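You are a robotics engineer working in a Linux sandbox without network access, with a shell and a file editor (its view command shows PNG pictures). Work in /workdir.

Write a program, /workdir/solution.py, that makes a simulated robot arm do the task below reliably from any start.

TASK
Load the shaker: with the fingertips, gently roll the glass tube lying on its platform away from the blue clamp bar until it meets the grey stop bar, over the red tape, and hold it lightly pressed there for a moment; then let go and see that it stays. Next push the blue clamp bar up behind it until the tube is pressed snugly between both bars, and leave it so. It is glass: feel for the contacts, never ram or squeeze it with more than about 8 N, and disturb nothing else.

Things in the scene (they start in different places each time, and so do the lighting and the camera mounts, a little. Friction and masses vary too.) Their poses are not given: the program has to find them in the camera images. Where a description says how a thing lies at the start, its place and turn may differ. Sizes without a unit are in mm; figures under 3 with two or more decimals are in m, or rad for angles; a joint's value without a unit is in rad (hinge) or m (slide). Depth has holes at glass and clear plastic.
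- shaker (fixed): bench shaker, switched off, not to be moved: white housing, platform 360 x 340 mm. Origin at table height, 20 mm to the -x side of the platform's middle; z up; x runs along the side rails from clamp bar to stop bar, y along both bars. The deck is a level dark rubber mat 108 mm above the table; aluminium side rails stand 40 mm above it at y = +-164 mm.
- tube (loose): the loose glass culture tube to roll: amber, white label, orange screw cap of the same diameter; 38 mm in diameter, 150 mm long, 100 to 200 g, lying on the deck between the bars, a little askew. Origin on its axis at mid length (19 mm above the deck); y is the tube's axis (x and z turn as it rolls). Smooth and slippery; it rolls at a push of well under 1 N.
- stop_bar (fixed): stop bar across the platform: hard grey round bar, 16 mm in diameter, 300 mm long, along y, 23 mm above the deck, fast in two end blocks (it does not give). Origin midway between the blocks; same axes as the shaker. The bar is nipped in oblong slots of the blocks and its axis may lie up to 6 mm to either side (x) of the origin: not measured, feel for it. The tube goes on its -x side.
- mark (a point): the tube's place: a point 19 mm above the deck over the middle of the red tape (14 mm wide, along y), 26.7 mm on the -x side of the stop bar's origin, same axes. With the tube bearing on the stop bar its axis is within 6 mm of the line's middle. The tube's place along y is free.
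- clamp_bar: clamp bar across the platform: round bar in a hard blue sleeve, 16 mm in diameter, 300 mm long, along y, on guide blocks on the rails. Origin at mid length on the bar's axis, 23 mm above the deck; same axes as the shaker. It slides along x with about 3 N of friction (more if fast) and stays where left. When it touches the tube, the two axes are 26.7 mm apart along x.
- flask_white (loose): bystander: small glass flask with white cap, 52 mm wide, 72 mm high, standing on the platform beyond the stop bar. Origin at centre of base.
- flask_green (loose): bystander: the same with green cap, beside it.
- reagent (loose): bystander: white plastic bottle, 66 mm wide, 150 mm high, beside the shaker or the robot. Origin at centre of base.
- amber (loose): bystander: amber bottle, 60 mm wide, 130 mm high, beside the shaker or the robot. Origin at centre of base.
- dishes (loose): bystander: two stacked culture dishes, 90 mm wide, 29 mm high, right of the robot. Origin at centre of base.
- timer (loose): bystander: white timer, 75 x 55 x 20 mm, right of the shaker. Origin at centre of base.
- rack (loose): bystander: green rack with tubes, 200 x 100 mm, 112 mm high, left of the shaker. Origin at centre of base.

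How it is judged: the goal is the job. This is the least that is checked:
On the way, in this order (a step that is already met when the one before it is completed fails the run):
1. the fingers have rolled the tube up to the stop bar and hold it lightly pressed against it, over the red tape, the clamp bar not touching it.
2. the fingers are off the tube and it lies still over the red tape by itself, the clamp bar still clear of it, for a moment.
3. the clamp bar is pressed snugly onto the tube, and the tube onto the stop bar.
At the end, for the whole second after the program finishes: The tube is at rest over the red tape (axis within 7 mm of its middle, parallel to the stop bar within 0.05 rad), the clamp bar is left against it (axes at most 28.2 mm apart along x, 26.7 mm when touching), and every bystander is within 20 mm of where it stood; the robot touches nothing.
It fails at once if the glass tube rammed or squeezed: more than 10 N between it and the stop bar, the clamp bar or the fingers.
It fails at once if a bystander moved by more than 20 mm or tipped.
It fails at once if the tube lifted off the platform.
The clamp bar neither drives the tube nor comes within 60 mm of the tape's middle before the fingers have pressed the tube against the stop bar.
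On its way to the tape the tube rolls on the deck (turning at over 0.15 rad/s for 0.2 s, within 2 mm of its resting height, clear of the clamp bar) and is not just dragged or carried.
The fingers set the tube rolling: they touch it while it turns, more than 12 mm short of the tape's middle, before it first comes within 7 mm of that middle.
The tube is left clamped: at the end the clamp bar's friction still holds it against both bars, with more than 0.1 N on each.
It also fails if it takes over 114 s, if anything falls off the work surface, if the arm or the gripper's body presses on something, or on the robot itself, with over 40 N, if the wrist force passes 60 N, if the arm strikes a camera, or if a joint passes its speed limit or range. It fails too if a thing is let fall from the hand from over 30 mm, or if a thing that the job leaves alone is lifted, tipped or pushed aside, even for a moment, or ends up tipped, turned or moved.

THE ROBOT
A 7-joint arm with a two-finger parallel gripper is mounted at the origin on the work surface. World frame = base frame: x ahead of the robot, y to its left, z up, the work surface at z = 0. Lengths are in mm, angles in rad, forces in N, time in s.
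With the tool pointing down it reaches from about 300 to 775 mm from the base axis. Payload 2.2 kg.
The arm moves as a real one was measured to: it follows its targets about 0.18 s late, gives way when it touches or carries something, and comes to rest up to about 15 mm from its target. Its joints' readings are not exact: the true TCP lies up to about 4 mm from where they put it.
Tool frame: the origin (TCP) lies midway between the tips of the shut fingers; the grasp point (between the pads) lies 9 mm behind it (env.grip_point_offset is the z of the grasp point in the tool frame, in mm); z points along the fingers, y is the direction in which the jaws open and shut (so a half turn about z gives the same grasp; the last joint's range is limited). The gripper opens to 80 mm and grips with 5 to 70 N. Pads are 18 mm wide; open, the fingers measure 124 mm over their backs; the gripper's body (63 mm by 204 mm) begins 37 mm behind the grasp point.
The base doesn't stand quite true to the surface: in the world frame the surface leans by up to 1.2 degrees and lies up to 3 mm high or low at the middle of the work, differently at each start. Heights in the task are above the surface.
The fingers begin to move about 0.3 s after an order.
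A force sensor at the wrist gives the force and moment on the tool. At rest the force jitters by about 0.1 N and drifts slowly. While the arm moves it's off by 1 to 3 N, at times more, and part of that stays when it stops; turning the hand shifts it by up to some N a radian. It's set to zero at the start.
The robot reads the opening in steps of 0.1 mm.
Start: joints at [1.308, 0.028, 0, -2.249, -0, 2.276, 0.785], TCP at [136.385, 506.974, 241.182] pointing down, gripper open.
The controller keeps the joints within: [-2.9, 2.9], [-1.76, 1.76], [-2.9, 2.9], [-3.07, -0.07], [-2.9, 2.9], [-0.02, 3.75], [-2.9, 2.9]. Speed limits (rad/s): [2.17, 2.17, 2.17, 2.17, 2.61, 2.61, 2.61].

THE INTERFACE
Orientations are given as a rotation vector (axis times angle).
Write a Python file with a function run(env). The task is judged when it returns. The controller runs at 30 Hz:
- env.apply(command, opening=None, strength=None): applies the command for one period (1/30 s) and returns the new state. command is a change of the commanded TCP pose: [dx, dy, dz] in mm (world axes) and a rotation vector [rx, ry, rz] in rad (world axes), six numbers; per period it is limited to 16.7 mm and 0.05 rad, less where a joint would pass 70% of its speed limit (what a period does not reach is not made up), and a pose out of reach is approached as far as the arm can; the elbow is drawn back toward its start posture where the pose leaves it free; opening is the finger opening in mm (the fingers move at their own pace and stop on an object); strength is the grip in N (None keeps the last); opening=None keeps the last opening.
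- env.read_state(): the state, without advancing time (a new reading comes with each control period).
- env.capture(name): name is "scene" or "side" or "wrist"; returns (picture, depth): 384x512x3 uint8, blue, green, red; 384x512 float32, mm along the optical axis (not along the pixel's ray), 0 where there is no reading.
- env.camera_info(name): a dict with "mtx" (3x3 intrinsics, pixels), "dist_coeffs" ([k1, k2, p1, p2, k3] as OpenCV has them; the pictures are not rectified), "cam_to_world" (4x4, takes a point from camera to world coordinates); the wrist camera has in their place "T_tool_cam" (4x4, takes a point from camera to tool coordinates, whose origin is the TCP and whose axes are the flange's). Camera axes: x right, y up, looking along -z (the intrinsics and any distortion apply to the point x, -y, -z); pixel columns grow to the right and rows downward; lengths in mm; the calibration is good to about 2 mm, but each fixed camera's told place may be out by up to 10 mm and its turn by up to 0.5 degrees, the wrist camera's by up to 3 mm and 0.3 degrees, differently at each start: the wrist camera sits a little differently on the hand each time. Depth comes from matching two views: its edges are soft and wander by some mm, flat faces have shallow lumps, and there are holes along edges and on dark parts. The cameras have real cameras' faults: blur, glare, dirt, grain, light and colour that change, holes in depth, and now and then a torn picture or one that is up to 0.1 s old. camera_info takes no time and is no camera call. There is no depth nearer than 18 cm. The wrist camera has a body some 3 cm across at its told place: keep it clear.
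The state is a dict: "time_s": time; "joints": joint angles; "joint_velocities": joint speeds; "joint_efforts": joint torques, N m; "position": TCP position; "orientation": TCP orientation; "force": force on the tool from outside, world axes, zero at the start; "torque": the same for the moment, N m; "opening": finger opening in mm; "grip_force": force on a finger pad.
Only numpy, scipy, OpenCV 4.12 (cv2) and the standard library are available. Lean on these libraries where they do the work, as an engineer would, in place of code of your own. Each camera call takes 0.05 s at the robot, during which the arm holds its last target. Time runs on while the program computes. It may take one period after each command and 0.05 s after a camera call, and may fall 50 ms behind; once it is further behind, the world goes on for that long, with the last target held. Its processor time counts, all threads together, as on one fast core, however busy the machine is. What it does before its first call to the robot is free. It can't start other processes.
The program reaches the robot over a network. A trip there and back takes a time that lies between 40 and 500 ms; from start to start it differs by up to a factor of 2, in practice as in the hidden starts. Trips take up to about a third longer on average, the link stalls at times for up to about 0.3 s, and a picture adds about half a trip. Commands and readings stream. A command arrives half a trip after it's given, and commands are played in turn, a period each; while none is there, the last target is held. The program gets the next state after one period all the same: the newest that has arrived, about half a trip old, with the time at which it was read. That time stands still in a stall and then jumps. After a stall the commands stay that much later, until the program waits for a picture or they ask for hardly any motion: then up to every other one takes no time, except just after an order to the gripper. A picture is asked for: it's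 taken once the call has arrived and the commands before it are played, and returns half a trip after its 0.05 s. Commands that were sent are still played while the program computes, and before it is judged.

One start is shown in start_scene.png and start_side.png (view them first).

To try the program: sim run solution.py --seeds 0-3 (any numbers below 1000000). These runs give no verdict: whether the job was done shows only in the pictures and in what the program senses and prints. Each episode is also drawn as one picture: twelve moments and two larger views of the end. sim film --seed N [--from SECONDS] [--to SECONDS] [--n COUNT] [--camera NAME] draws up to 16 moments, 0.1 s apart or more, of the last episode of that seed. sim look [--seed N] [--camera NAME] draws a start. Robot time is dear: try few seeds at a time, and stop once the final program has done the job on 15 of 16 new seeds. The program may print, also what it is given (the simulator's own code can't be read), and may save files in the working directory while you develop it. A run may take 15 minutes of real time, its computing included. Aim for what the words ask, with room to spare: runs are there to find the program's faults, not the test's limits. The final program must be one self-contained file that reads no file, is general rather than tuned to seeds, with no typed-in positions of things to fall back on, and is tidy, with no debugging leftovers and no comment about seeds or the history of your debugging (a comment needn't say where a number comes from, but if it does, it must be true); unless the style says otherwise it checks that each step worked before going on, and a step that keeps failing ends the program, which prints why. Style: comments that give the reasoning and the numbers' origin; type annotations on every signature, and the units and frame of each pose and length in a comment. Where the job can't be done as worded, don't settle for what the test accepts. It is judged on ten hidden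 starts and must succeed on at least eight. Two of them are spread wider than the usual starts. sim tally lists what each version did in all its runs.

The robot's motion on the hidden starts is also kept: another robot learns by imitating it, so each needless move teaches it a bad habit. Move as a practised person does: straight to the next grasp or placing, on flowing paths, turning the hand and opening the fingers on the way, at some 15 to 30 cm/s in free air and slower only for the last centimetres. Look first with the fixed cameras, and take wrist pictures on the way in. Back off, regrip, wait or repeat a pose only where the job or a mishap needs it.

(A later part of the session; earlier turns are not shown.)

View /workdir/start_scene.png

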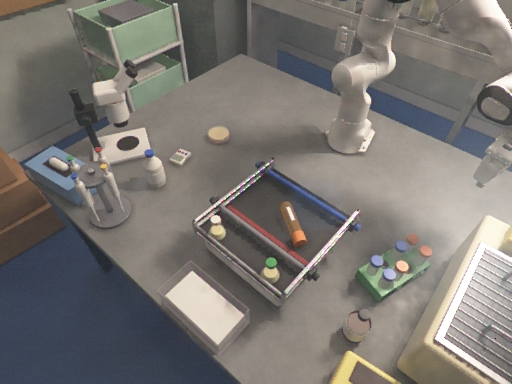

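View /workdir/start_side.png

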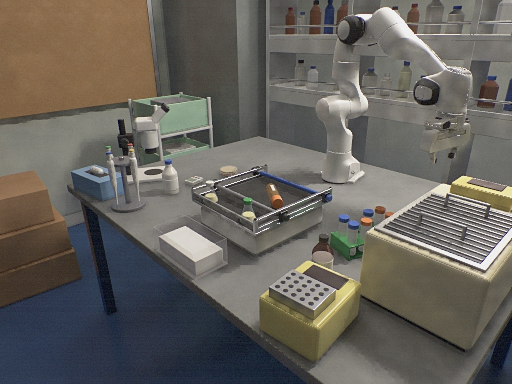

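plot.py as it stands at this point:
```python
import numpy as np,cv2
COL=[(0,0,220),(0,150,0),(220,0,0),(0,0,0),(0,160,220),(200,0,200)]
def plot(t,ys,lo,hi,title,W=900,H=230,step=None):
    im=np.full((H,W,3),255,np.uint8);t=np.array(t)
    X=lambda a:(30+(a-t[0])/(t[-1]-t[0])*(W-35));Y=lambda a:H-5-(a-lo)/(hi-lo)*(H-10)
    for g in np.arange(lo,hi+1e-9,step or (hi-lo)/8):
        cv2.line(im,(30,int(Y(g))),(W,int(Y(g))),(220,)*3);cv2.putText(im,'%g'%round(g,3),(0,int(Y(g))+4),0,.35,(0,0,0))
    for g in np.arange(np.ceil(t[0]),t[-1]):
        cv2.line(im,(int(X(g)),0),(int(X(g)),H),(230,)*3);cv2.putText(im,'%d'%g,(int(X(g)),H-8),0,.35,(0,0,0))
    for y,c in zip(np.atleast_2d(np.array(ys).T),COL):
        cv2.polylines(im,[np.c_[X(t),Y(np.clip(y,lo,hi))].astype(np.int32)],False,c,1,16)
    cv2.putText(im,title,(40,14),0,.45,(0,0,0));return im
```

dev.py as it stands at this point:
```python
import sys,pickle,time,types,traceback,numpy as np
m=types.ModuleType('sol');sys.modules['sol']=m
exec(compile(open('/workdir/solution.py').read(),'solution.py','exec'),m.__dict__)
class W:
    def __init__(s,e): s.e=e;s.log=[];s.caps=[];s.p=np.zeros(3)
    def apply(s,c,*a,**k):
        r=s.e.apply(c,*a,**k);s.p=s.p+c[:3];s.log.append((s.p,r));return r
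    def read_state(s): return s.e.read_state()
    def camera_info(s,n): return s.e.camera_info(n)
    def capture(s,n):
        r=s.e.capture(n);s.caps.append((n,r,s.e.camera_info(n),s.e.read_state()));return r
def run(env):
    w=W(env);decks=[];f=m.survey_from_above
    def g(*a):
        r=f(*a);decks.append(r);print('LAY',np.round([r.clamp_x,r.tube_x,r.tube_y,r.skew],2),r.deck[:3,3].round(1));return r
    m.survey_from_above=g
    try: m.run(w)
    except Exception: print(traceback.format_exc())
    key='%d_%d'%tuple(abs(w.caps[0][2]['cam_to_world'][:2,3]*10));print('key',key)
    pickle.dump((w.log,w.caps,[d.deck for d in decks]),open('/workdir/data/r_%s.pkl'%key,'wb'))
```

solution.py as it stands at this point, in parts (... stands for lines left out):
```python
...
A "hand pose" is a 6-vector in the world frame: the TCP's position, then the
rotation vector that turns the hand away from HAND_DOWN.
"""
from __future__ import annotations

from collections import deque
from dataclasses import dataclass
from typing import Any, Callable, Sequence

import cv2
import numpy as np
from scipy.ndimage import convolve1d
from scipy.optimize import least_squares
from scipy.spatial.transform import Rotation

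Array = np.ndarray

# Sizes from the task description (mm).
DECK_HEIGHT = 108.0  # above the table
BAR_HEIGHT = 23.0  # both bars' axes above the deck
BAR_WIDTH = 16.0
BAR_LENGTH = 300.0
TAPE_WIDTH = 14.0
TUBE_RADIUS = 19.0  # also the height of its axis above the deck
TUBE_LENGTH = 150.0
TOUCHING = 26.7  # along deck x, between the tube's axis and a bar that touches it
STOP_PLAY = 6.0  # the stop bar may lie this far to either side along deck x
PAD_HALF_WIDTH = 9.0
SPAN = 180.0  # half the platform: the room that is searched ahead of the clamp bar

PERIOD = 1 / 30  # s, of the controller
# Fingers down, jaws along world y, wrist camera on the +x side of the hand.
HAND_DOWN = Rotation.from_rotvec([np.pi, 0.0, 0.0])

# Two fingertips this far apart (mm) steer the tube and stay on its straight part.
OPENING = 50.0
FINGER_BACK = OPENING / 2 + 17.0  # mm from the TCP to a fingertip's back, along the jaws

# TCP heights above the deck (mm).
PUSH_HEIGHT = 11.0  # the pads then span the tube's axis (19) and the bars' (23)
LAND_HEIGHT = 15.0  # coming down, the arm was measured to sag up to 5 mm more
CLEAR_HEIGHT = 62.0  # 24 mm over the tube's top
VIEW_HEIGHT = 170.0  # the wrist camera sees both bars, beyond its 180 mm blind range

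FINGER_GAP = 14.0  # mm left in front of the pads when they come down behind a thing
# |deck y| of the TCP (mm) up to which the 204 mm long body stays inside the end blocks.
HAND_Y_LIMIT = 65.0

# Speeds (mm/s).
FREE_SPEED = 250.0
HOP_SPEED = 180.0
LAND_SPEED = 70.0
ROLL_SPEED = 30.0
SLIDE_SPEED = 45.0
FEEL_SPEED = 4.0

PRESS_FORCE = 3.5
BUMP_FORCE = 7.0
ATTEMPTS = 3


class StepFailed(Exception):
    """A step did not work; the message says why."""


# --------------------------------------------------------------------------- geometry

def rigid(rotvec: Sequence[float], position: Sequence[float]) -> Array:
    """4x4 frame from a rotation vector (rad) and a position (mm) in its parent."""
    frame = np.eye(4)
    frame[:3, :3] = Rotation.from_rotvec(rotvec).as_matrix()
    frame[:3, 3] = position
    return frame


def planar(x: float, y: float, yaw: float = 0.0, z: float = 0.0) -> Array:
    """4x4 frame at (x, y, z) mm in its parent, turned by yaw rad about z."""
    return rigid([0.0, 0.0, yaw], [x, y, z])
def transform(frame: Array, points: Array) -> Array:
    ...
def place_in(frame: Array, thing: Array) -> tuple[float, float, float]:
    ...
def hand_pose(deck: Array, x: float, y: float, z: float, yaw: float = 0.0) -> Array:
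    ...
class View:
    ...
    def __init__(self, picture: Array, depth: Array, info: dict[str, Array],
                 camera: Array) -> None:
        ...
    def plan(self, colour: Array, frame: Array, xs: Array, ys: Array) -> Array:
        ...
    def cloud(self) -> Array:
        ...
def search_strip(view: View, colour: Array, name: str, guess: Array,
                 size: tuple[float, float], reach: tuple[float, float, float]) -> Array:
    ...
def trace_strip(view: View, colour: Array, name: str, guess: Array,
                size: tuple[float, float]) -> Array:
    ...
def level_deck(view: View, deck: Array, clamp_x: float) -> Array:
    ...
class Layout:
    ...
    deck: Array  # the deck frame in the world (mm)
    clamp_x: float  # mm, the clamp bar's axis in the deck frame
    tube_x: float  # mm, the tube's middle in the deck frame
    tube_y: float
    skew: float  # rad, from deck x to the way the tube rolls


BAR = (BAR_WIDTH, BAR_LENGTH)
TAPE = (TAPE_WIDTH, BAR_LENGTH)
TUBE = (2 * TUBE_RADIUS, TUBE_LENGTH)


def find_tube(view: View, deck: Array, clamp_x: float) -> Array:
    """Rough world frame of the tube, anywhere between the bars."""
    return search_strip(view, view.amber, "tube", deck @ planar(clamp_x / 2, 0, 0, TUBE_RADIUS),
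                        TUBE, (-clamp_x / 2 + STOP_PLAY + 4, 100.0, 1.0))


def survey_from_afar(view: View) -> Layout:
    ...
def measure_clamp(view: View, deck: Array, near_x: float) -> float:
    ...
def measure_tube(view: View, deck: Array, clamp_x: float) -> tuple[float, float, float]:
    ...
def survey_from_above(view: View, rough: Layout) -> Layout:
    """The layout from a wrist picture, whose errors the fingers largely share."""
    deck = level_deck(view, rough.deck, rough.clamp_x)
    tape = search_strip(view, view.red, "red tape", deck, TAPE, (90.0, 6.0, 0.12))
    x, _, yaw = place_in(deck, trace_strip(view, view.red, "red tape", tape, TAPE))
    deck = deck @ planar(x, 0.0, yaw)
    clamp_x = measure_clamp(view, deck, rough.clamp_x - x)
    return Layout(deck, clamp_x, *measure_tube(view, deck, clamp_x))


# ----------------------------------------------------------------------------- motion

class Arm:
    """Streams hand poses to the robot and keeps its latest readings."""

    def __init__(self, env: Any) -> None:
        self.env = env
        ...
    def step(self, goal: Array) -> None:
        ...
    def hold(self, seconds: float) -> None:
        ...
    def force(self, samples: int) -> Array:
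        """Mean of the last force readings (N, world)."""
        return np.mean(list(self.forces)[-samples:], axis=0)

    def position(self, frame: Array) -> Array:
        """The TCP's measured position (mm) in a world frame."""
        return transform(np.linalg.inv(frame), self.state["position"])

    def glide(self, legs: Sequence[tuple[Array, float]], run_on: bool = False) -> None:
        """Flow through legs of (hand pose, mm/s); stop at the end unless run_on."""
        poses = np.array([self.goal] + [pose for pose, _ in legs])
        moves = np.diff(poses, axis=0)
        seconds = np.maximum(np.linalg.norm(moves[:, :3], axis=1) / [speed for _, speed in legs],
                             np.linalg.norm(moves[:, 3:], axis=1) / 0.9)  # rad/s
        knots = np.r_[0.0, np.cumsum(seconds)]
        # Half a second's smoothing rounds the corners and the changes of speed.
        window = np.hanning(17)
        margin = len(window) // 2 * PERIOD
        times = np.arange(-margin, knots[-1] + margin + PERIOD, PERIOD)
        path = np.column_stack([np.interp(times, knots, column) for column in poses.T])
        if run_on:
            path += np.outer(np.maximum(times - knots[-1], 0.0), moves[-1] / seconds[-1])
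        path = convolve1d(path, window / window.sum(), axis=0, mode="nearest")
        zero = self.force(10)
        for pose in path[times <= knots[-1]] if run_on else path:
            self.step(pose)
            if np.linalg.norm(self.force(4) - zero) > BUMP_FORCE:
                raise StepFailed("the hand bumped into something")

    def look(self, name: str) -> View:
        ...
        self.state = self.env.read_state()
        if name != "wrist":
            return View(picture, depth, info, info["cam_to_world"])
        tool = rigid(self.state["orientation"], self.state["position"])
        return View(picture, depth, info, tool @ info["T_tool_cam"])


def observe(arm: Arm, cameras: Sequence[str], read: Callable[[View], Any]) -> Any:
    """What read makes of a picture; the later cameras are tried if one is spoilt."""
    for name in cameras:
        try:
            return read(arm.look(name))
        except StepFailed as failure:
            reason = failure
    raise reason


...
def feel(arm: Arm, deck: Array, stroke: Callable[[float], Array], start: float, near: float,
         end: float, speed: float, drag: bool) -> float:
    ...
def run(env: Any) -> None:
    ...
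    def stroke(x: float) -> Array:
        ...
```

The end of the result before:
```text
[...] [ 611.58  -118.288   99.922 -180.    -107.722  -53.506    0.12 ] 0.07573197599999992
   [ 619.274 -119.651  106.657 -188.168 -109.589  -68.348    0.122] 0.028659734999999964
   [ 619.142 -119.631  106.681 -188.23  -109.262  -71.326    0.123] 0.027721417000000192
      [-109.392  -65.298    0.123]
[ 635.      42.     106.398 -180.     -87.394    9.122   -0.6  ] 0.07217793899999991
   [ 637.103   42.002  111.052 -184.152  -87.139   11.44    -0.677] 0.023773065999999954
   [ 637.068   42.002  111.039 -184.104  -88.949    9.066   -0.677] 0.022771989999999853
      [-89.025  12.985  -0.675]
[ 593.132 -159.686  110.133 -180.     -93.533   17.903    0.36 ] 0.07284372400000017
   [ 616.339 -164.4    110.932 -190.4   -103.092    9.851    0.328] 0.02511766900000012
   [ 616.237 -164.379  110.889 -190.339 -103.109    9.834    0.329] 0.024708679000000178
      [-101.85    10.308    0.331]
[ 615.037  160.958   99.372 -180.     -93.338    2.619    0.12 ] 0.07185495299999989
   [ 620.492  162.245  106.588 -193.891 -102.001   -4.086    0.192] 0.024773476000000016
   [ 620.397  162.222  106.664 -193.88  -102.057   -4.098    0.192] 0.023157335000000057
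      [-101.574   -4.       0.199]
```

```bash
cd /workdir; cat > v8.py <<'E'
import pickle,glob,sys,os
from plot import *
from solution import *
fs=sorted(glob.glob('data/r_*'),key=os.path.getmtime)[-int(sys.argv[1]):]
rows=[]
for f in fs:
    log,caps,decks=pickle.load(open(f,'rb'))
    if not decks: continue
    D=decks[0];Di=np.linalg.inv(D)
    t=np.array([s['time_s'] for p,s in log]);P=transform(Di,np.array([s['position'] for p,s in log]))
    C=transform(Di,np.array([p for p,s in log])+[136.3,506.7,238.9]);F=np.array([s['force'] for p,s in log])@D[:3,:3]
    k=t>4
    rows.append(np.hstack([plot(t[k],np.c_[-F[:,0],F[:,1],F[:,2]][k],-3,10,f+' -Fx Fy Fz',W=1000,H=300,step=1),plot(t[k],np.c_[P[:,0]+60,P[:,1]/3,P[:,2],(C-P)[:,0]][k],-10,40,'x+60 y/3 z lead',W=1000,H=300,step=5)]))
cv2.imwrite('a.png',np.vstack(rows))
E
sim run dev.py --seeds 0,3 | cut -c1-250; python3 v8.py 2
```

View /workdir/a.png

```text
seed 0: ran (35.26 s, 0.06 s of it while the program computed)
  peaks (forces smoothed over 0.04 s; joint_speed as a share of its limit): {'wrist_N': 8.8, 'joint_speed': 0.3}
  printed:
    LAY [-190.37 -103.66   12.83    0.33] [ 616.6 -164.4  111.4]
    felt -16.522337148543308 [-27.54413487  47.81126942  10.26847747] 0.0 3.6516385518092838
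    (np.float64(-3.2401945477772642), np.float64(33.70367358318292), np.float64(0.007393478536575367)) 45.09855345384484
    (np.float64(-1.1812360086751141), np.float64(45.79568228149272), np.float64(0.017014575186868088))
    (np.float64(-0.5054999578176194), np.float64(45.82272614846145), np.float64(0.016097092413743734))
    felt -26.568469231056554 [-42.9706437   46.99744031   9.45958166] 3.867773956531297 7.489553086347402
    Traceback (most recent call last):
      File "/workdir/dev.py", line 17, in run
        try: m.run(w)
             ~~~~~^^^
      File "solution.py", line 419, in run
        arm.glide([(hand_pose(deck, xc - 12, y2, PUSH_HEIGHT + 3), 25), (hand_pose(deck, xc - 14, y2, CLEAR_HEIGHT + 10), 100)])
        ~~~~~~~~~^^^^^^^^^^^^^^^^^^^^^^^^^^^^^^^^^^^^^^^^^^^^^^^^^^^^^^^^^^^^^^^^^^^^^^^^^^^^^^^^^^^^^^^^^^^^^^^^^^^^^^^^^^^^^^^
      File "solution.py", line 337, in glide
        raise StepFailed("the hand bumped into something")
    sol.StepFailed: the hand bumped into something
    
    key 10748_3938
seed 3: ran (33.77 s, 0.06 s of it while the program computed)
  peaks (forces smoothed over 0.04 s; joint_speed as a share of its limit): {'wrist_N': 8.19, 'joint_speed': 0.29}
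  printed:
    LAY [-184.39  -88.47   12.42   -0.68] [637.4  42.  111.3]
    felt -16.94480490205259 [-27.34499593 -41.49646285  10.34295793] 0.0 3.626991728132451
    (np.float64(-0.02171488561680235), np.float64(-59.36147873641334), np.float64(0.006193671659167598)) -44.83572578516659
    (np.float64(1.5235862646916303), np.float64(-39.779619131513286), np.float64(-0.0003220356191867288))
    (np.float64(2.156924328355899), np.float64(-39.804966173924655), np.float64(0.0005024115997774555))
    felt -26.656587628531852 [-42.62546793 -42.41375177   8.45600708] 3.4577948836388193 7.032221062223965
    Traceback (most recent call last):
      File "/workdir/dev.py", line 17, in run
        try: m.run(w)
             ~~~~~^^^
      File "solution.py", line 419, in run
        arm.glide([(hand_pose(deck, xc - 12, y2, PUSH_HEIGHT + 3), 25), (hand_pose(deck, xc - 14, y2, CLEAR_HEIGHT + 10), 100)])
        ~~~~~~~~~^^^^^^^^^^^^^^^^^^^^^^^^^^^^^^^^^^^^^^^^^^^^^^^^^^^^^^^^^^^^^^^^^^^^^^^^^^^^^^^^^^^^^^^^^^^^^^^^^^^^^^^^^^^^^^^
      File "solution.py", line 337, in glide
        raise StepFailed("the hand bumped into something")
    sol.StepFailed: the hand bumped into something
    
    key 10738_3941
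seed 0 drawn, picture: /workdir/pics/film_12_0.png
seed 3 drawn, picture: /workdir/pics/film_12_3.png
2 run
```

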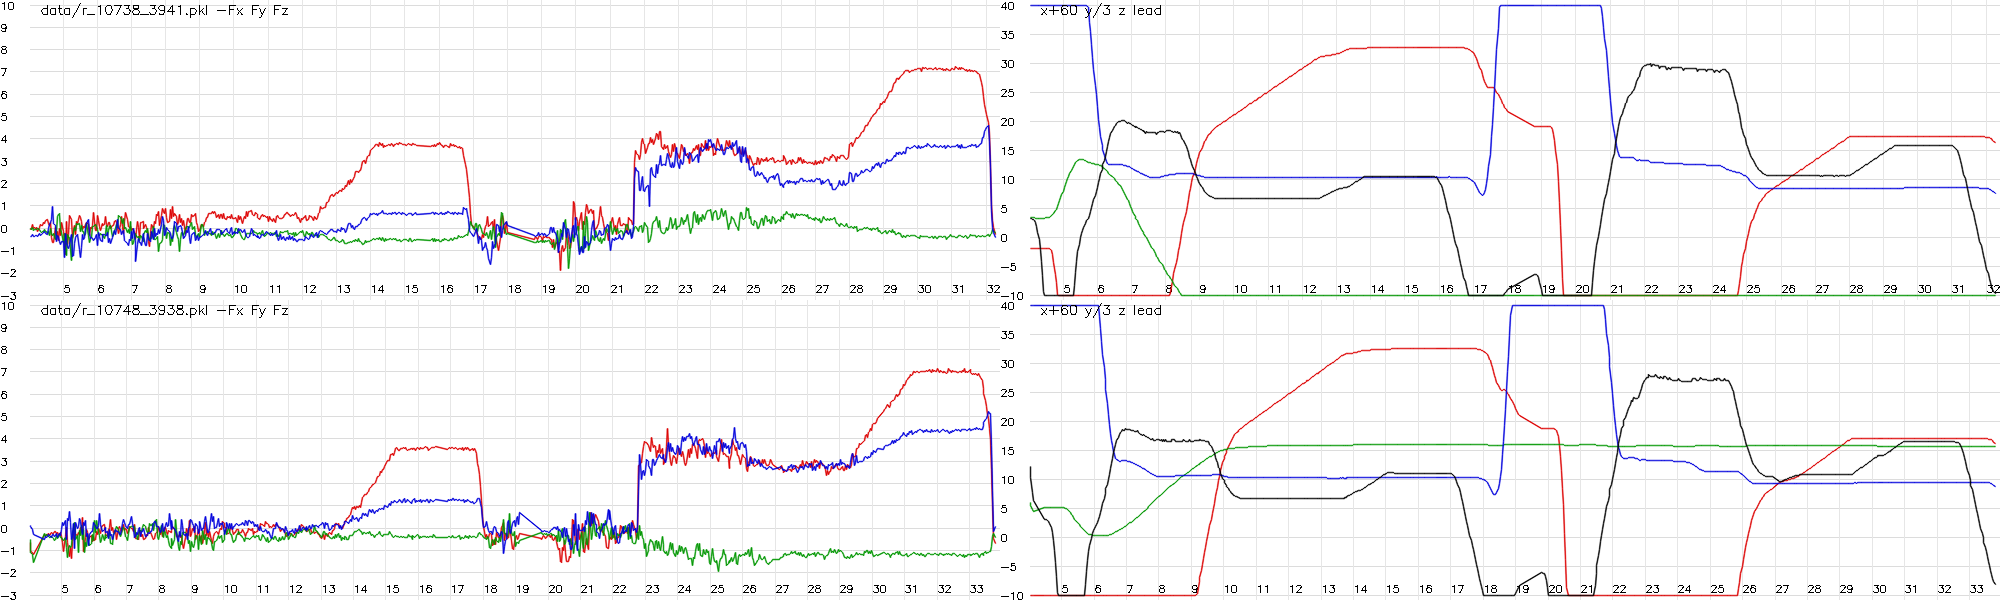

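```bash
cd /workdir; sim film --seed 3 --from 5.2 --to 14 --n 16 --camera wrist
```

```text
picture: /workdir/pics/part_0_3.png
```

View /workdir/pics/part_0_3.png

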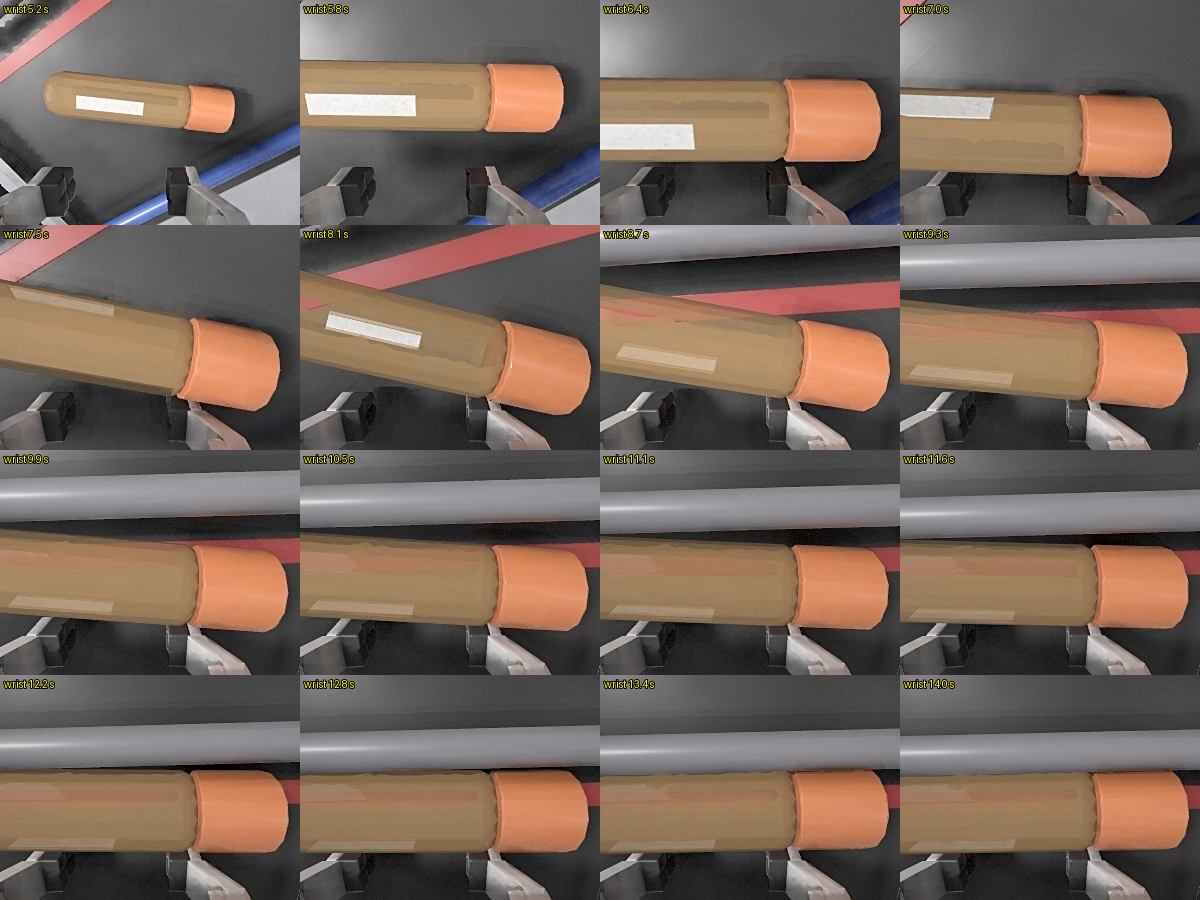

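```bash
cd /workdir; python3 - <<'E'
s=open('solution.py').read()
s=s.replace("from typing import Any, Callable, Sequence","from functools import partial\nfrom typing import Any, Callable, Sequence, TypeVar")
s=s.replace("Array = np.ndarray\n","Array = np.ndarray\nResult = TypeVar(\"Result\")\n")
a=s.index('# Sizes from the task');b=s.index('class StepFailed')
s=s[:a]+'''# Sizes from the task description (mm).
DECK_HEIGHT = 108.0  # above the table
BAR_HEIGHT = 23.0  # both bars' axes above the deck
BAR_RADIUS = 8.0
TUBE_RADIUS = 19.0  # also the height of its axis above the deck
BAR = (2 * BAR_RADIUS, 300.0)  # width and length, as strips seen from above
TAPE = (14.0, 300.0)
TUBE = (2 * TUBE_RADIUS, 150.0)
TOUCHING = 26.7  # along deck x, between the tube's axis and a bar that touches it
STOP_PLAY = 6.0  # the stop bar may lie this far to either side along deck x
SPAN = 180.0  # half the platform: the room first searched ahead of the clamp bar
PAD_HALF_WIDTH = 9.0
SIGHT_ERROR = 4.0  # the wrist camera's place is out by up to 3 mm, its turn adds 1 mm

# From the TCP to the axis of the thing that the pads' edges push (mm, along the push).
TUBE_REACH = PAD_HALF_WIDTH + TUBE_RADIUS
BAR_REACH = PAD_HALF_WIDTH + BAR_RADIUS

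PERIOD = 1 / 30  # s, of the controller
# Fingers down, jaws along world y, wrist camera on the +x side of the hand.
HAND_DOWN = Rotation.from_rotvec([np.pi, 0.0, 0.0])

# Two fingertips this far apart (mm) square the tube up and stay on its straight part.
OPENING = 50.0
FINGER_BACK = OPENING / 2 + 17.0  # mm from the TCP to a fingertip's back, along the jaws
# Free room (mm) in front of the pads as they come down behind a thing.  It covers
# SIGHT_ERROR and the 4 to 5 mm by which the arm was measured to stop short.
FINGER_GAP = 14.0

# TCP heights above the deck (mm).
ROLL_HEIGHT = 11.0  # the 18 mm pads then span the tube's axis, with room for errors
SLIDE_HEIGHT = 14.0  # the same for the clamp bar's axis
CLEAR_HEIGHT = 60.0  # 22 mm over the tube's top
VIEW_HEIGHT = 170.0  # the deck is then beyond the wrist camera's 180 mm without depth

# Speeds (mm/s).
FREE_SPEED = 250.0
HOP_SPEED = 180.0
LAND_SPEED = 75.0  # over the last 45 mm down between things
ROLL_SPEED = 30.0  # also for meeting the clamp bar and for easing off
SLIDE_SPEED = 60.0
# Against a stop the arm was measured to be a spring of 0.75 N/mm, and the force to
# go on rising for 0.3 s after the commands end: this speed overshoots by under 2 N.
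FEEL_SPEED = 7.0

# Forces (N).
CONTACT_FORCE = 2.8  # over the drag; with the overshoot the glass bears under half its 8 N
TUBE_DRAG = 1.5  # the most that rolling or swinging the tube round should take
BAR_DRAG = 5.0  # the most that sliding the clamp bar should take (about 3 N is usual)
BUMP_FORCE = 8.0  # well above the sensor's 3 N error in fast motion

ATTEMPTS = 3  # for each step


'''+s[b:]
s=s.replace('''BAR = (BAR_WIDTH, BAR_LENGTH)
TAPE = (TAPE_WIDTH, BAR_LENGTH)
TUBE = (2 * TUBE_RADIUS, TUBE_LENGTH)


''','')
s=s.replace('''    return Layout(deck, clamp_x, *measure_tube(view, deck, clamp_x))
''','''    return Layout(deck, clamp_x, *measure_tube(view, deck, clamp_x))


def measure_both(view: View, layout: Layout, clamp_x: float) -> Layout:
    """The layout after the clamp bar was pushed to about clamp_x (mm, deck frame)."""
    # Searching only ahead of the bar would be too narrow once it is up at the tube.
    tube = measure_tube(view, layout.deck, layout.clamp_x)
    return Layout(layout.deck, measure_clamp(view, layout.deck, clamp_x), *tube)
''')
a=s.index('    def glide(');b=s.index('    def look(')
s=s[:a]+'''    def correct_sag(self, share: float) -> None:
        """Add a share of the present height error to the lift."""
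        self.lift += share * (self.goal[2] - self.state["position"][2])

    def glide(self, legs: Sequence[tuple[Array, float]], run_on: bool = False,
              guarded: bool = True) -> None:
        """Flow through legs of (hand pose, mm/s), and stop at the end unless run_on.

        The guard against bumps is for moves that start with no load on the hand.
        """
        poses = np.array([self.goal] + [pose for pose, _ in legs])
        moves = np.diff(poses, axis=0)
        travel = np.linalg.norm(moves[:, :3], axis=1) / [speed for _, speed in legs]
        turning = np.linalg.norm(moves[:, 3:], axis=1) / 0.9  # rad/s; the limit is 1.5
        seconds = np.maximum(np.maximum(travel, turning), PERIOD)
        knots = np.r_[0.0, np.cumsum(seconds)]
        # Half a second's smoothing rounds the corners and the changes of speed.
        window = np.hanning(17)
        margin = len(window) // 2 * PERIOD
        times = np.arange(-margin, knots[-1] + margin + PERIOD, PERIOD)
        path = np.column_stack([np.interp(times, knots, column) for column in poses.T])
        if run_on:
            path += np.outer(np.maximum(times - knots[-1], 0.0), moves[-1] / seconds[-1])
        path = convolve1d(path, window / window.sum(), axis=0, mode="nearest")
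        zero = self.force(10)
        for pose in path[times <= knots[-1]] if run_on else path:
            self.step(pose)
            if guarded and np.linalg.norm(self.force(4) - zero) > BUMP_FORCE:
                raise StepFailed("the hand bumped into something")

'''+s[b:]
a=s.index('def observe(')
s=s[:a]+'''def observe(arm: Arm, cameras: Sequence[str], read: Callable[[View], Result]) -> Result:
    """What read makes of a picture; the later cameras are used only if one is spoilt."""
    for name in cameras[:-1]:
        try:
            return read(arm.look(name))
        except StepFailed as failure:
            print(f"Looking again: {failure}.")
    return read(arm.look(cameras[-1]))


def push_to_contact(arm: Arm, deck: Array, stroke: Callable[[float], Array],
                    window: tuple[float, float], top_speed: float, most_drag: float) -> float:
    """Push on along deck x until the load meets a stop, and hold it pressed there.

    stroke: the hand pose for a TCP x; window: the first and last TCP x at which the
    stop may be met; top_speed in mm/s; most_drag: the most force (N) that moving the
    load should take.  Returns the TCP's x at the stop.  All x in mm, deck frame.
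    """
    first, last = window
    x = transform(np.linalg.inv(deck), arm.goal[:3])[0]
    forward = deck[:3, 0]
    zero = arm.force(12)
    speed, drag = ROLL_SPEED, 0.0
    while True:
        here = arm.position(deck)[0]
        load = (zero - arm.force(4)) @ forward
        if here < first:
            # Short of the stop, the load is friction and the sensor's drift: learn it.
            drag += 0.15 * (min(load, most_drag) - drag)
        allowance = most_drag if here < first else drag
        pressed = load - allowance
        if pressed > CONTACT_FORCE:
            arm.hold(1.2)
            pressed = (zero - arm.force(12)) @ forward - allowance
            if pressed > 0.75 * CONTACT_FORCE:  # a stop keeps up the force, a snag does not
                print(f"Pressed with {pressed:.1f} N over {allowance:.1f} N of drag.")
                return arm.position(deck)[0]
            continue
        if here > last or x > last + 30.0:
            raise StepFailed("no stop was felt where one should be")
        # Easing off as the force builds keeps the overshoot small even on a slow link.
        feeling = FEEL_SPEED * (1.0 - max(pressed, 0.0) / (1.5 * CONTACT_FORCE))
        # Brake so as to creep from the window on.  The arm trails its target by over 4 mm.
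        braking = min(feeling + 3.0 * max(first + 3.0 - x, 0.0), top_speed)
        speed = min(feeling if pressed > 0.0 else braking, speed + 3.0)
        if arm.fresh or x < first - 10.0:  # near the stop, never advance without readings
            x += speed * PERIOD
        if here < first and load < TUBE_DRAG:  # under more load the pads stick and cannot follow
            arm.correct_sag(PERIOD)  # a time constant of 1 s is steady with 0.5 s of delay
        arm.step(stroke(x))


def let_go(arm: Arm, deck: Array) -> None:
    """Ease the fingers back off their load and up clear of it, ready for a picture."""
    x, _, _ = arm.position(deck)
    _, y, z = transform(np.linalg.inv(deck), arm.goal[:3])
    # The first leg unwinds the arm's spring, so that rising rubs nothing along.
    arm.glide([(hand_pose(deck, x - 7.0, y, z + 2.0), ROLL_SPEED),
               (hand_pose(deck, x - 15.0, y, z + 16.0), LAND_SPEED),
               (hand_pose(deck, x - 18.0, y, CLEAR_HEIGHT), HOP_SPEED)], guarded=False)
    arm.hold(0.3)  # the arm follows 0.18 s late and a picture may be 0.1 s old


# ---------------------------------------------------------------------------- the job

def look_from_above(arm: Arm, rough: Layout) -> Layout:
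    """Fly in over the tube, already turned to it, and measure the platform."""
    # From 120 mm past the clamp bar, the wrist camera takes in that bar and the tape.
    arm.glide([(hand_pose(rough.deck, rough.clamp_x + 120.0, rough.tube_y, VIEW_HEIGHT,
                          rough.skew), FREE_SPEED)])
    arm.hold(0.2)
    layout = observe(arm, ["wrist"] * ATTEMPTS, partial(survey_from_above, rough=rough))
    arm.correct_sag(1.0)
    print(f"Tube {-layout.tube_x:.0f} mm short of the tape, {layout.skew:+.2f} rad askew; "
          f"clamp bar {-layout.clamp_x:.0f} mm short.")
    return layout


def roll_tube(arm: Arm, layout: Layout) -> float:
    """Roll the tube onto the stop bar and press it; returns its felt deck x (mm)."""
    deck, skew = layout.deck, layout.skew
    cos, sin = np.cos(skew), np.sin(skew)
    middle = np.array([layout.tube_x, layout.tube_y])  # mm, deck frame, as are all below
    heading = np.array([cos, sin])

    # Come down square behind the tube, the rearmost finger at least 6 mm off the clamp bar.
    rear_x = layout.tube_x - (TUBE_REACH + PAD_HALF_WIDTH) * cos - FINGER_BACK * abs(sin)
    gap = min(FINGER_GAP, (rear_x - layout.clamp_x - BAR_RADIUS - 6.0) / cos)
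    if gap < 0.0:
        raise StepFailed("there is no room for the fingers between the clamp bar and the tube")
    landing = middle - (TUBE_REACH + gap) * heading
    touch = middle - TUBE_REACH * heading

    # A skewed tube rolls straight along its heading until its leading end meets the stop
    # bar, then swings about that end.  The hand follows it sideways and turns square on
    # the way, so that it is the finger at the trailing end that swings it round.
    pivot = 65.0  # from the middle: between the cap's rim (75) and the round end's centre (56)
    free_run = max(TOUCHING * (1.0 - cos) - pivot * abs(sin) - layout.tube_x, 0.0)
    end_y = layout.tube_y + free_run * sin / cos + np.sign(skew) * pivot * (1.0 - cos)
    end_y = np.clip(end_y, -75.0, 75.0)  # the side rails keep the tube within this
    first = -TUBE_REACH - STOP_PLAY - SIGHT_ERROR
    last = -TUBE_REACH + STOP_PLAY + 2 * SIGHT_ERROR

    def stroke(x: float) -> Array:
        """Hand pose (world) for the TCP at deck x (mm)."""
        done = np.clip((x - touch[0]) / max(first - touch[0], 10.0), 0.0, 1.0)
        y = end_y + (touch[1] - end_y) * (1.0 - done) ** 1.3
        return hand_pose(deck, x, y, ROLL_HEIGHT, skew * (1.0 + np.cos(np.pi * done)) / 2)

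    arm.glide([(hand_pose(deck, *landing, CLEAR_HEIGHT, skew), HOP_SPEED),
               (hand_pose(deck, *landing, ROLL_HEIGHT + 3.0, skew), LAND_SPEED),
               (stroke(touch[0]), ROLL_SPEED)], run_on=True)
    return TUBE_REACH + push_to_contact(arm, deck, stroke, (first, last), ROLL_SPEED, TUBE_DRAG)


def check_tube(tube_x: float, skew: float, felt_x: float) -> None:
    """Fail unless the tube, seen at deck x (mm) and skew (rad), lies on the stop bar."""
    # The task allows 7 mm and 0.05 rad; tape and tube are seen to within 2 mm of each other.
    if abs(tube_x) > 7.0 + 2.0 or abs(skew) > 0.05:
        raise StepFailed(f"the tube lies {tube_x:+.1f} mm and {skew:+.3f} rad off the tape")
    if tube_x < felt_x - SIGHT_ERROR - 2.0:
        raise StepFailed(f"the tube has rolled back by {felt_x - tube_x:.1f} mm")


def seat_tube(arm: Arm, layout: Layout) -> float:
    """Roll the tube home, let go and see that it stays; returns its felt deck x (mm)."""
    try:
        felt_x = roll_tube(arm, layout)
    finally:
        let_go(arm, layout.deck)
    read = partial(measure_tube, deck=layout.deck, clamp_x=layout.clamp_x)
    earlier_x, _, _ = observe(arm, ["wrist"] * ATTEMPTS, read)
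    tube_x, _, skew = observe(arm, ["wrist"] * ATTEMPTS, read)
    print(f"Tube felt at {felt_x:+.1f} mm from the tape's middle, seen at {earlier_x:+.1f} "
          f"and then {tube_x:+.1f} mm, {skew:+.3f} rad askew.")
    if abs(tube_x - earlier_x) > 2.0:  # mm; more than the pictures' scatter
        raise StepFailed("the tube is still moving")
    check_tube(tube_x, skew, felt_x)
    return felt_x


def close_clamp(arm: Arm, layout: Layout, tube_x: float) -> None:
    """Push the clamp bar onto the tube, felt at deck x (mm), and check the result."""
    deck = layout.deck
    # Within 45 mm of the middle, the 204 mm long gripper body stays inside the rails.
    y = np.clip(arm.position(deck)[1], -45.0, 45.0)
    touch_x = layout.clamp_x - BAR_REACH
    # The same pads felt the tube, so this place is good to about a millimetre.
    snug_x = tube_x - TOUCHING - BAR_REACH

    def stroke(x: float) -> Array:
        """Hand pose (world) for the TCP at deck x (mm)."""
        return hand_pose(deck, x, y, SLIDE_HEIGHT)

    try:
        arm.glide([(hand_pose(deck, touch_x - FINGER_GAP, y, CLEAR_HEIGHT), HOP_SPEED),
                   (stroke(touch_x - FINGER_GAP), LAND_SPEED),
                   (stroke(touch_x), ROLL_SPEED)], run_on=True)
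        stop_x = push_to_contact(arm, deck, stroke, (snug_x - 2.0, snug_x + 6.0),
                                 SLIDE_SPEED, BAR_DRAG)
    finally:
        let_go(arm, deck)
        layout.clamp_x = max(layout.clamp_x, arm.position(deck)[0] + 18.0 + BAR_REACH)
    felt_gap = tube_x - (stop_x + BAR_REACH)
    seen = observe(arm, ["wrist"] * ATTEMPTS, partial(measure_both, layout=layout))
    seen_gap = seen.tube_x - seen.clamp_x
    print(f"Axes {felt_gap:.1f} mm apart by feel and {seen_gap:.1f} mm by sight; tube "
          f"{seen.tube_x:+.1f} mm from the tape's middle, {seen.skew:+.3f} rad askew.")
    check_tube(seen.tube_x, seen.skew, tube_x)
    if min(felt_gap, seen_gap) > TOUCHING + 1.5:  # the task's allowance
        raise StepFailed("the clamp bar stopped short of the tube")


def persist(name: str, step: Callable[[], Result]) -> Result:
    """Do a step, again if it fails, and give up after ATTEMPTS failures."""
    for _ in range(ATTEMPTS):
        try:
            return step()
        except StepFailed as failure:
            print(f"Could not {name}: {failure}.")
    raise StepFailed(f"could not {name} in {ATTEMPTS} attempts")


def run(env: Any) -> None:
    """Load the shaker, or print why that could not be done."""
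    arm = Arm(env)
    try:
        rough = observe(arm, ["scene", "scene", "side"], survey_from_afar)

        def measure_and_seat() -> tuple[Layout, float]:
            """The measured layout, and the seated tube's deck x (mm)."""
            layout = look_from_above(arm, rough)
            return layout, seat_tube(arm, layout)

        layout, tube_x = persist("seat the tube", measure_and_seat)
        persist("close the clamp", partial(close_clamp, arm, layout, tube_x))
    except StepFailed as failure:
        print(f"Stopped: {failure}.")
    else:
        print("Done: the tube is clamped over the tape.")
'''
a=s.index('def measure_both');b=s.index('# ----------------------------------------------------------------------------- motion')
s=s[:a]+'''def measure_both(view: View, layout: Layout) -> Layout:
    """The layout with the tube and the clamp bar measured afresh, the bar near where it was."""
    deck = layout.deck
    return Layout(deck, measure_clamp(view, deck, layout.clamp_x), *measure_tube(view, deck, -SPAN))


'''+s[b:]
open('solution.py','w').write(s)
E
sim run dev.py --seeds 1,2,4,5 | cut -c1-250; python3 v8.py 4
```

View /workdir/a.png

```text
seed 1: ran (5.27 s, 0.05 s of it while the program computed)
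  peaks (forces smoothed over 0.04 s; joint_speed as a share of its limit): {'wrist_N': 1.34, 'joint_speed': 0.21}
  printed:
    Traceback (most recent call last):
      File "/workdir/dev.py", line 17, in run
        try: m.run(w)
             ~~~~~^^^
      File "solution.py", line 566, in run
        layout, tube_x = persist("seat the tube", measure_and_seat)
                         ~~~~~~~^^^^^^^^^^^^^^^^^^^^^^^^^^^^^^^^^^^
      File "solution.py", line 549, in persist
        return step()
      File "solution.py", line 563, in measure_and_seat
        layout = look_from_above(arm, rough)
      File "solution.py", line 443, in look_from_above
        layout = observe(arm, ["wrist"] * ATTEMPTS, partial(survey_from_above, rough=rough))
      File "solution.py", line 376, in observe
        return read(arm.look(name))
    TypeError: run.<locals>.g() got an unexpected keyword argument 'rough'
    
    key 10945_3856
seed 2: ran (6.07 s, 0.06 s of it while the program computed)
  peaks (forces smoothed over 0.04 s; joint_speed as a share of its limit): {'wrist_N': 1.3, 'joint_speed': 0.27}
  printed:
    Traceback (most recent call last):
      File "/workdir/dev.py", line 17, in run
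        try: m.run(w)
             ~~~~~^^^
      File "solution.py", line 566, in run
        layout, tube_x = persist("seat the tube", measure_and_seat)
                         ~~~~~~~^^^^^^^^^^^^^^^^^^^^^^^^^^^^^^^^^^^
      File "solution.py", line 549, in persist
        return step()
      File "solution.py", line 563, in measure_and_seat
        layout = look_from_above(arm, rough)
      File "solution.py", line 443, in look_from_above
        layout = observe(arm, ["wrist"] * ATTEMPTS, partial(survey_from_above, rough=rough))
      File "solution.py", line 376, in observe
        return read(arm.look(name))
    TypeError: run.<locals>.g() got an unexpected keyword argument 'rough'
    
    key 10891_4008
seed 4: ran (5.03 s, 0.05 s of it while the program computed)
  peaks (forces smoothed over 0.04 s; joint_speed as a share of its limit): {'wrist_N': 1.29, 'joint_speed': 0.21}
  printed:
    Traceback (most recent call last):
      File "/workdir/dev.py", line 17, in run
        try: m.run(w)
             ~~~~~^^^
      File "solution.py", line 566, in run
        layout, tube_x = persist("seat the tube", measure_and_seat)
                         ~~~~~~~^^^^^^^^^^^^^^^^^^^^^^^^^^^^^^^^^^^
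      File "solution.py", line 549, in persist
        return step()
      File "solution.py", line 563, in measure_and_seat
        layout = look_from_above(arm, rough)
      File "solution.py", line 443, in look_from_above
        layout = observe(arm, ["wrist"] * ATTEMPTS, partial(survey_from_above, rough=rough))
      File "solution.py", line 376, in observe
        return read(arm.look(name))
    TypeError: run.<locals>.g() got an unexpected keyword argument 'rough'
    
    key 11015_4269
seed 5: ran (5.43 s, 0.07 s of it while the program computed)
  peaks (forces smoothed over 0.04 s; joint_speed as a share of its limit): {'wrist_N': 1.18, 'joint_speed': 0.21}
  printed:
    Traceback (most recent call last):
      File "/workdir/dev.py", line 17, in run
        try: m.run(w)
             ~~~~~^^^
      File "solution.py", line 566, in run
        layout, tube_x = persist("seat the tube", measure_and_seat)
                         ~~~~~~~^^^^^^^^^^^^^^^^^^^^^^^^^^^^^^^^^^^
      File "solution.py", line 549, in persist
        return step()
      File "solution.py", line 563, in measure_and_seat
        layout = look_from_above(arm, rough)
      File "solution.py", line 443, in look_from_above
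        layout = observe(arm, ["wrist"] * ATTEMPTS, partial(survey_from_above, rough=rough))
      File "solution.py", line 376, in observe
        return read(arm.look(name))
    TypeError: run.<locals>.g() got an unexpected keyword argument 'rough'
    
    key 10831_3785
seed 1 drawn, picture: /workdir/pics/film_16_1.png
seed 2 drawn, picture: /workdir/pics/film_16_2.png
seed 4 drawn, picture: /workdir/pics/film_16_4.png
seed 5 drawn, picture: /workdir/pics/film_16_5.png
4 run
Traceback (most recent call last):
  File "/workdir/v8.py", line 14, in <module>
    cv2.imwrite('a.png',np.vstack(rows))
                        ~~~~~~~~~^^^^^^
ValueError: need at least one array to concatenate
```

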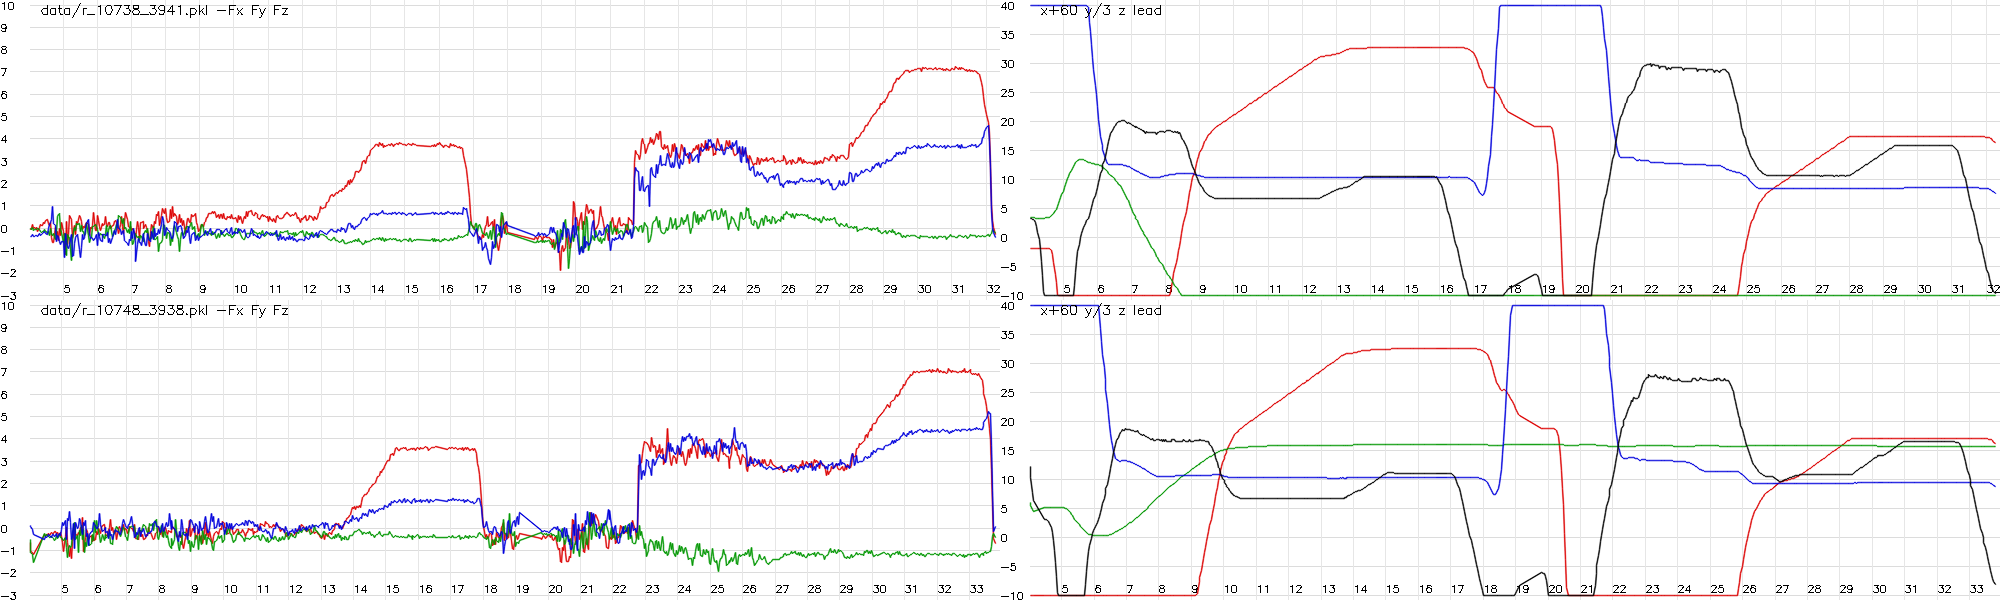

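```bash
cd /workdir; sed -i 's/def g(\*a):/def g(*a,**k):/; s/r=f(\*a);/r=f(*a,**k);/' dev.py; sim run dev.py --seeds 1,2,4,5 | cut -c1-250; python3 v8.py 4
```

View /workdir/a.png

```text
seed 1: ran (29.27 s, 0.05 s of it while the program computed)
  peaks (forces smoothed over 0.04 s; joint_speed as a share of its limit): {'wrist_N': 8.31, 'joint_speed': 0.3}
  printed:
    LAY [-1.9382e+02 -1.0212e+02 -1.0600e+00  1.9000e-01] [620.6 162.3 107. ]
    Tube 102 mm short of the tape, +0.19 rad askew; clamp bar 194 mm short.
    Pressed with 3.8 N over 0.3 N of drag.
    Tube felt at +0.7 mm from the tape's middle, seen at -0.5 and then +0.1 mm, -0.006 rad askew.
    Pressed with 3.7 N over 3.0 N of drag.
    Axes 26.6 mm apart by feel and 26.4 mm by sight; tube -0.3 mm from the tape's middle, -0.007 rad askew.
    Done: the tube is clamped over the tape.
    key 10945_3856
seed 2: ran (29.77 s, 0.06 s of it while the program computed)
  peaks (forces smoothed over 0.04 s; joint_speed as a share of its limit): {'wrist_N': 8.22, 'joint_speed': 0.3}
  printed:
    LAY [-1.8817e+02 -1.0947e+02 -6.8330e+01  1.2000e-01] [ 619.6 -119.7  107.1]
    Tube 109 mm short of the tape, +0.12 rad askew; clamp bar 188 mm short.
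    Pressed with 3.6 N over 0.3 N of drag.
    Tube felt at -1.7 mm from the tape's middle, seen at -3.4 and then -2.7 mm, +0.034 rad askew.
    Pressed with 3.5 N over 3.3 N of drag.
    Axes 26.4 mm apart by feel and 25.7 mm by sight; tube -4.4 mm from the tape's middle, +0.000 rad askew.
    Done: the tube is clamped over the tape.
    key 10891_4008
seed 4: ran (28.65 s, 0.05 s of it while the program computed)
  peaks (forces smoothed over 0.04 s; joint_speed as a share of its limit): {'wrist_N': 7.69, 'joint_speed': 0.27}
  printed:
    LAY [-191.56  -82.74   30.59   -0.3 ] [626.4  87.6 108.9]
    Tube 83 mm short of the tape, -0.30 rad askew; clamp bar 192 mm short.
    Pressed with 3.6 N over 0.2 N of drag.
    Tube felt at +1.8 mm from the tape's middle, seen at +2.7 and then +3.2 mm, +0.006 rad askew.
    Pressed with 3.6 N over 3.2 N of drag.
    Axes 26.3 mm apart by feel and 26.4 mm by sight; tube +3.0 mm from the tape's middle, +0.002 rad askew.
    Done: the tube is clamped over the tape.
    key 11015_4269
seed 5: ran (27.57 s, 0.12 s of it while the program computed)
  peaks (forces smoothed over 0.04 s; joint_speed as a share of its limit): {'wrist_N': 8.09, 'joint_speed': 0.27}
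  printed:
    LAY [-166.05  -79.02  -11.83   -0.44] [619.5 148.8 110. ]
    Tube 79 mm short of the tape, -0.44 rad askew; clamp bar 166 mm short.
    Pressed with 3.7 N over 0.9 N of drag.
    Tube felt at -8.7 mm from the tape's middle, seen at -6.2 and then -5.5 mm, +0.005 rad askew.
    Pressed with 3.9 N over 2.7 N of drag.
    Axes 26.5 mm apart by feel and 26.3 mm by sight; tube -6.3 mm from the tape's middle, +0.009 rad askew.
    Done: the tube is clamped over the tape.
    key 10831_3785
seed 1 drawn, picture: /workdir/pics/film_20_1.png
seed 2 drawn, picture: /workdir/pics/film_20_2.png
seed 4 drawn, picture: /workdir/pics/film_20_4.png
seed 5 drawn, picture: /workdir/pics/film_20_5.png
4 run
```

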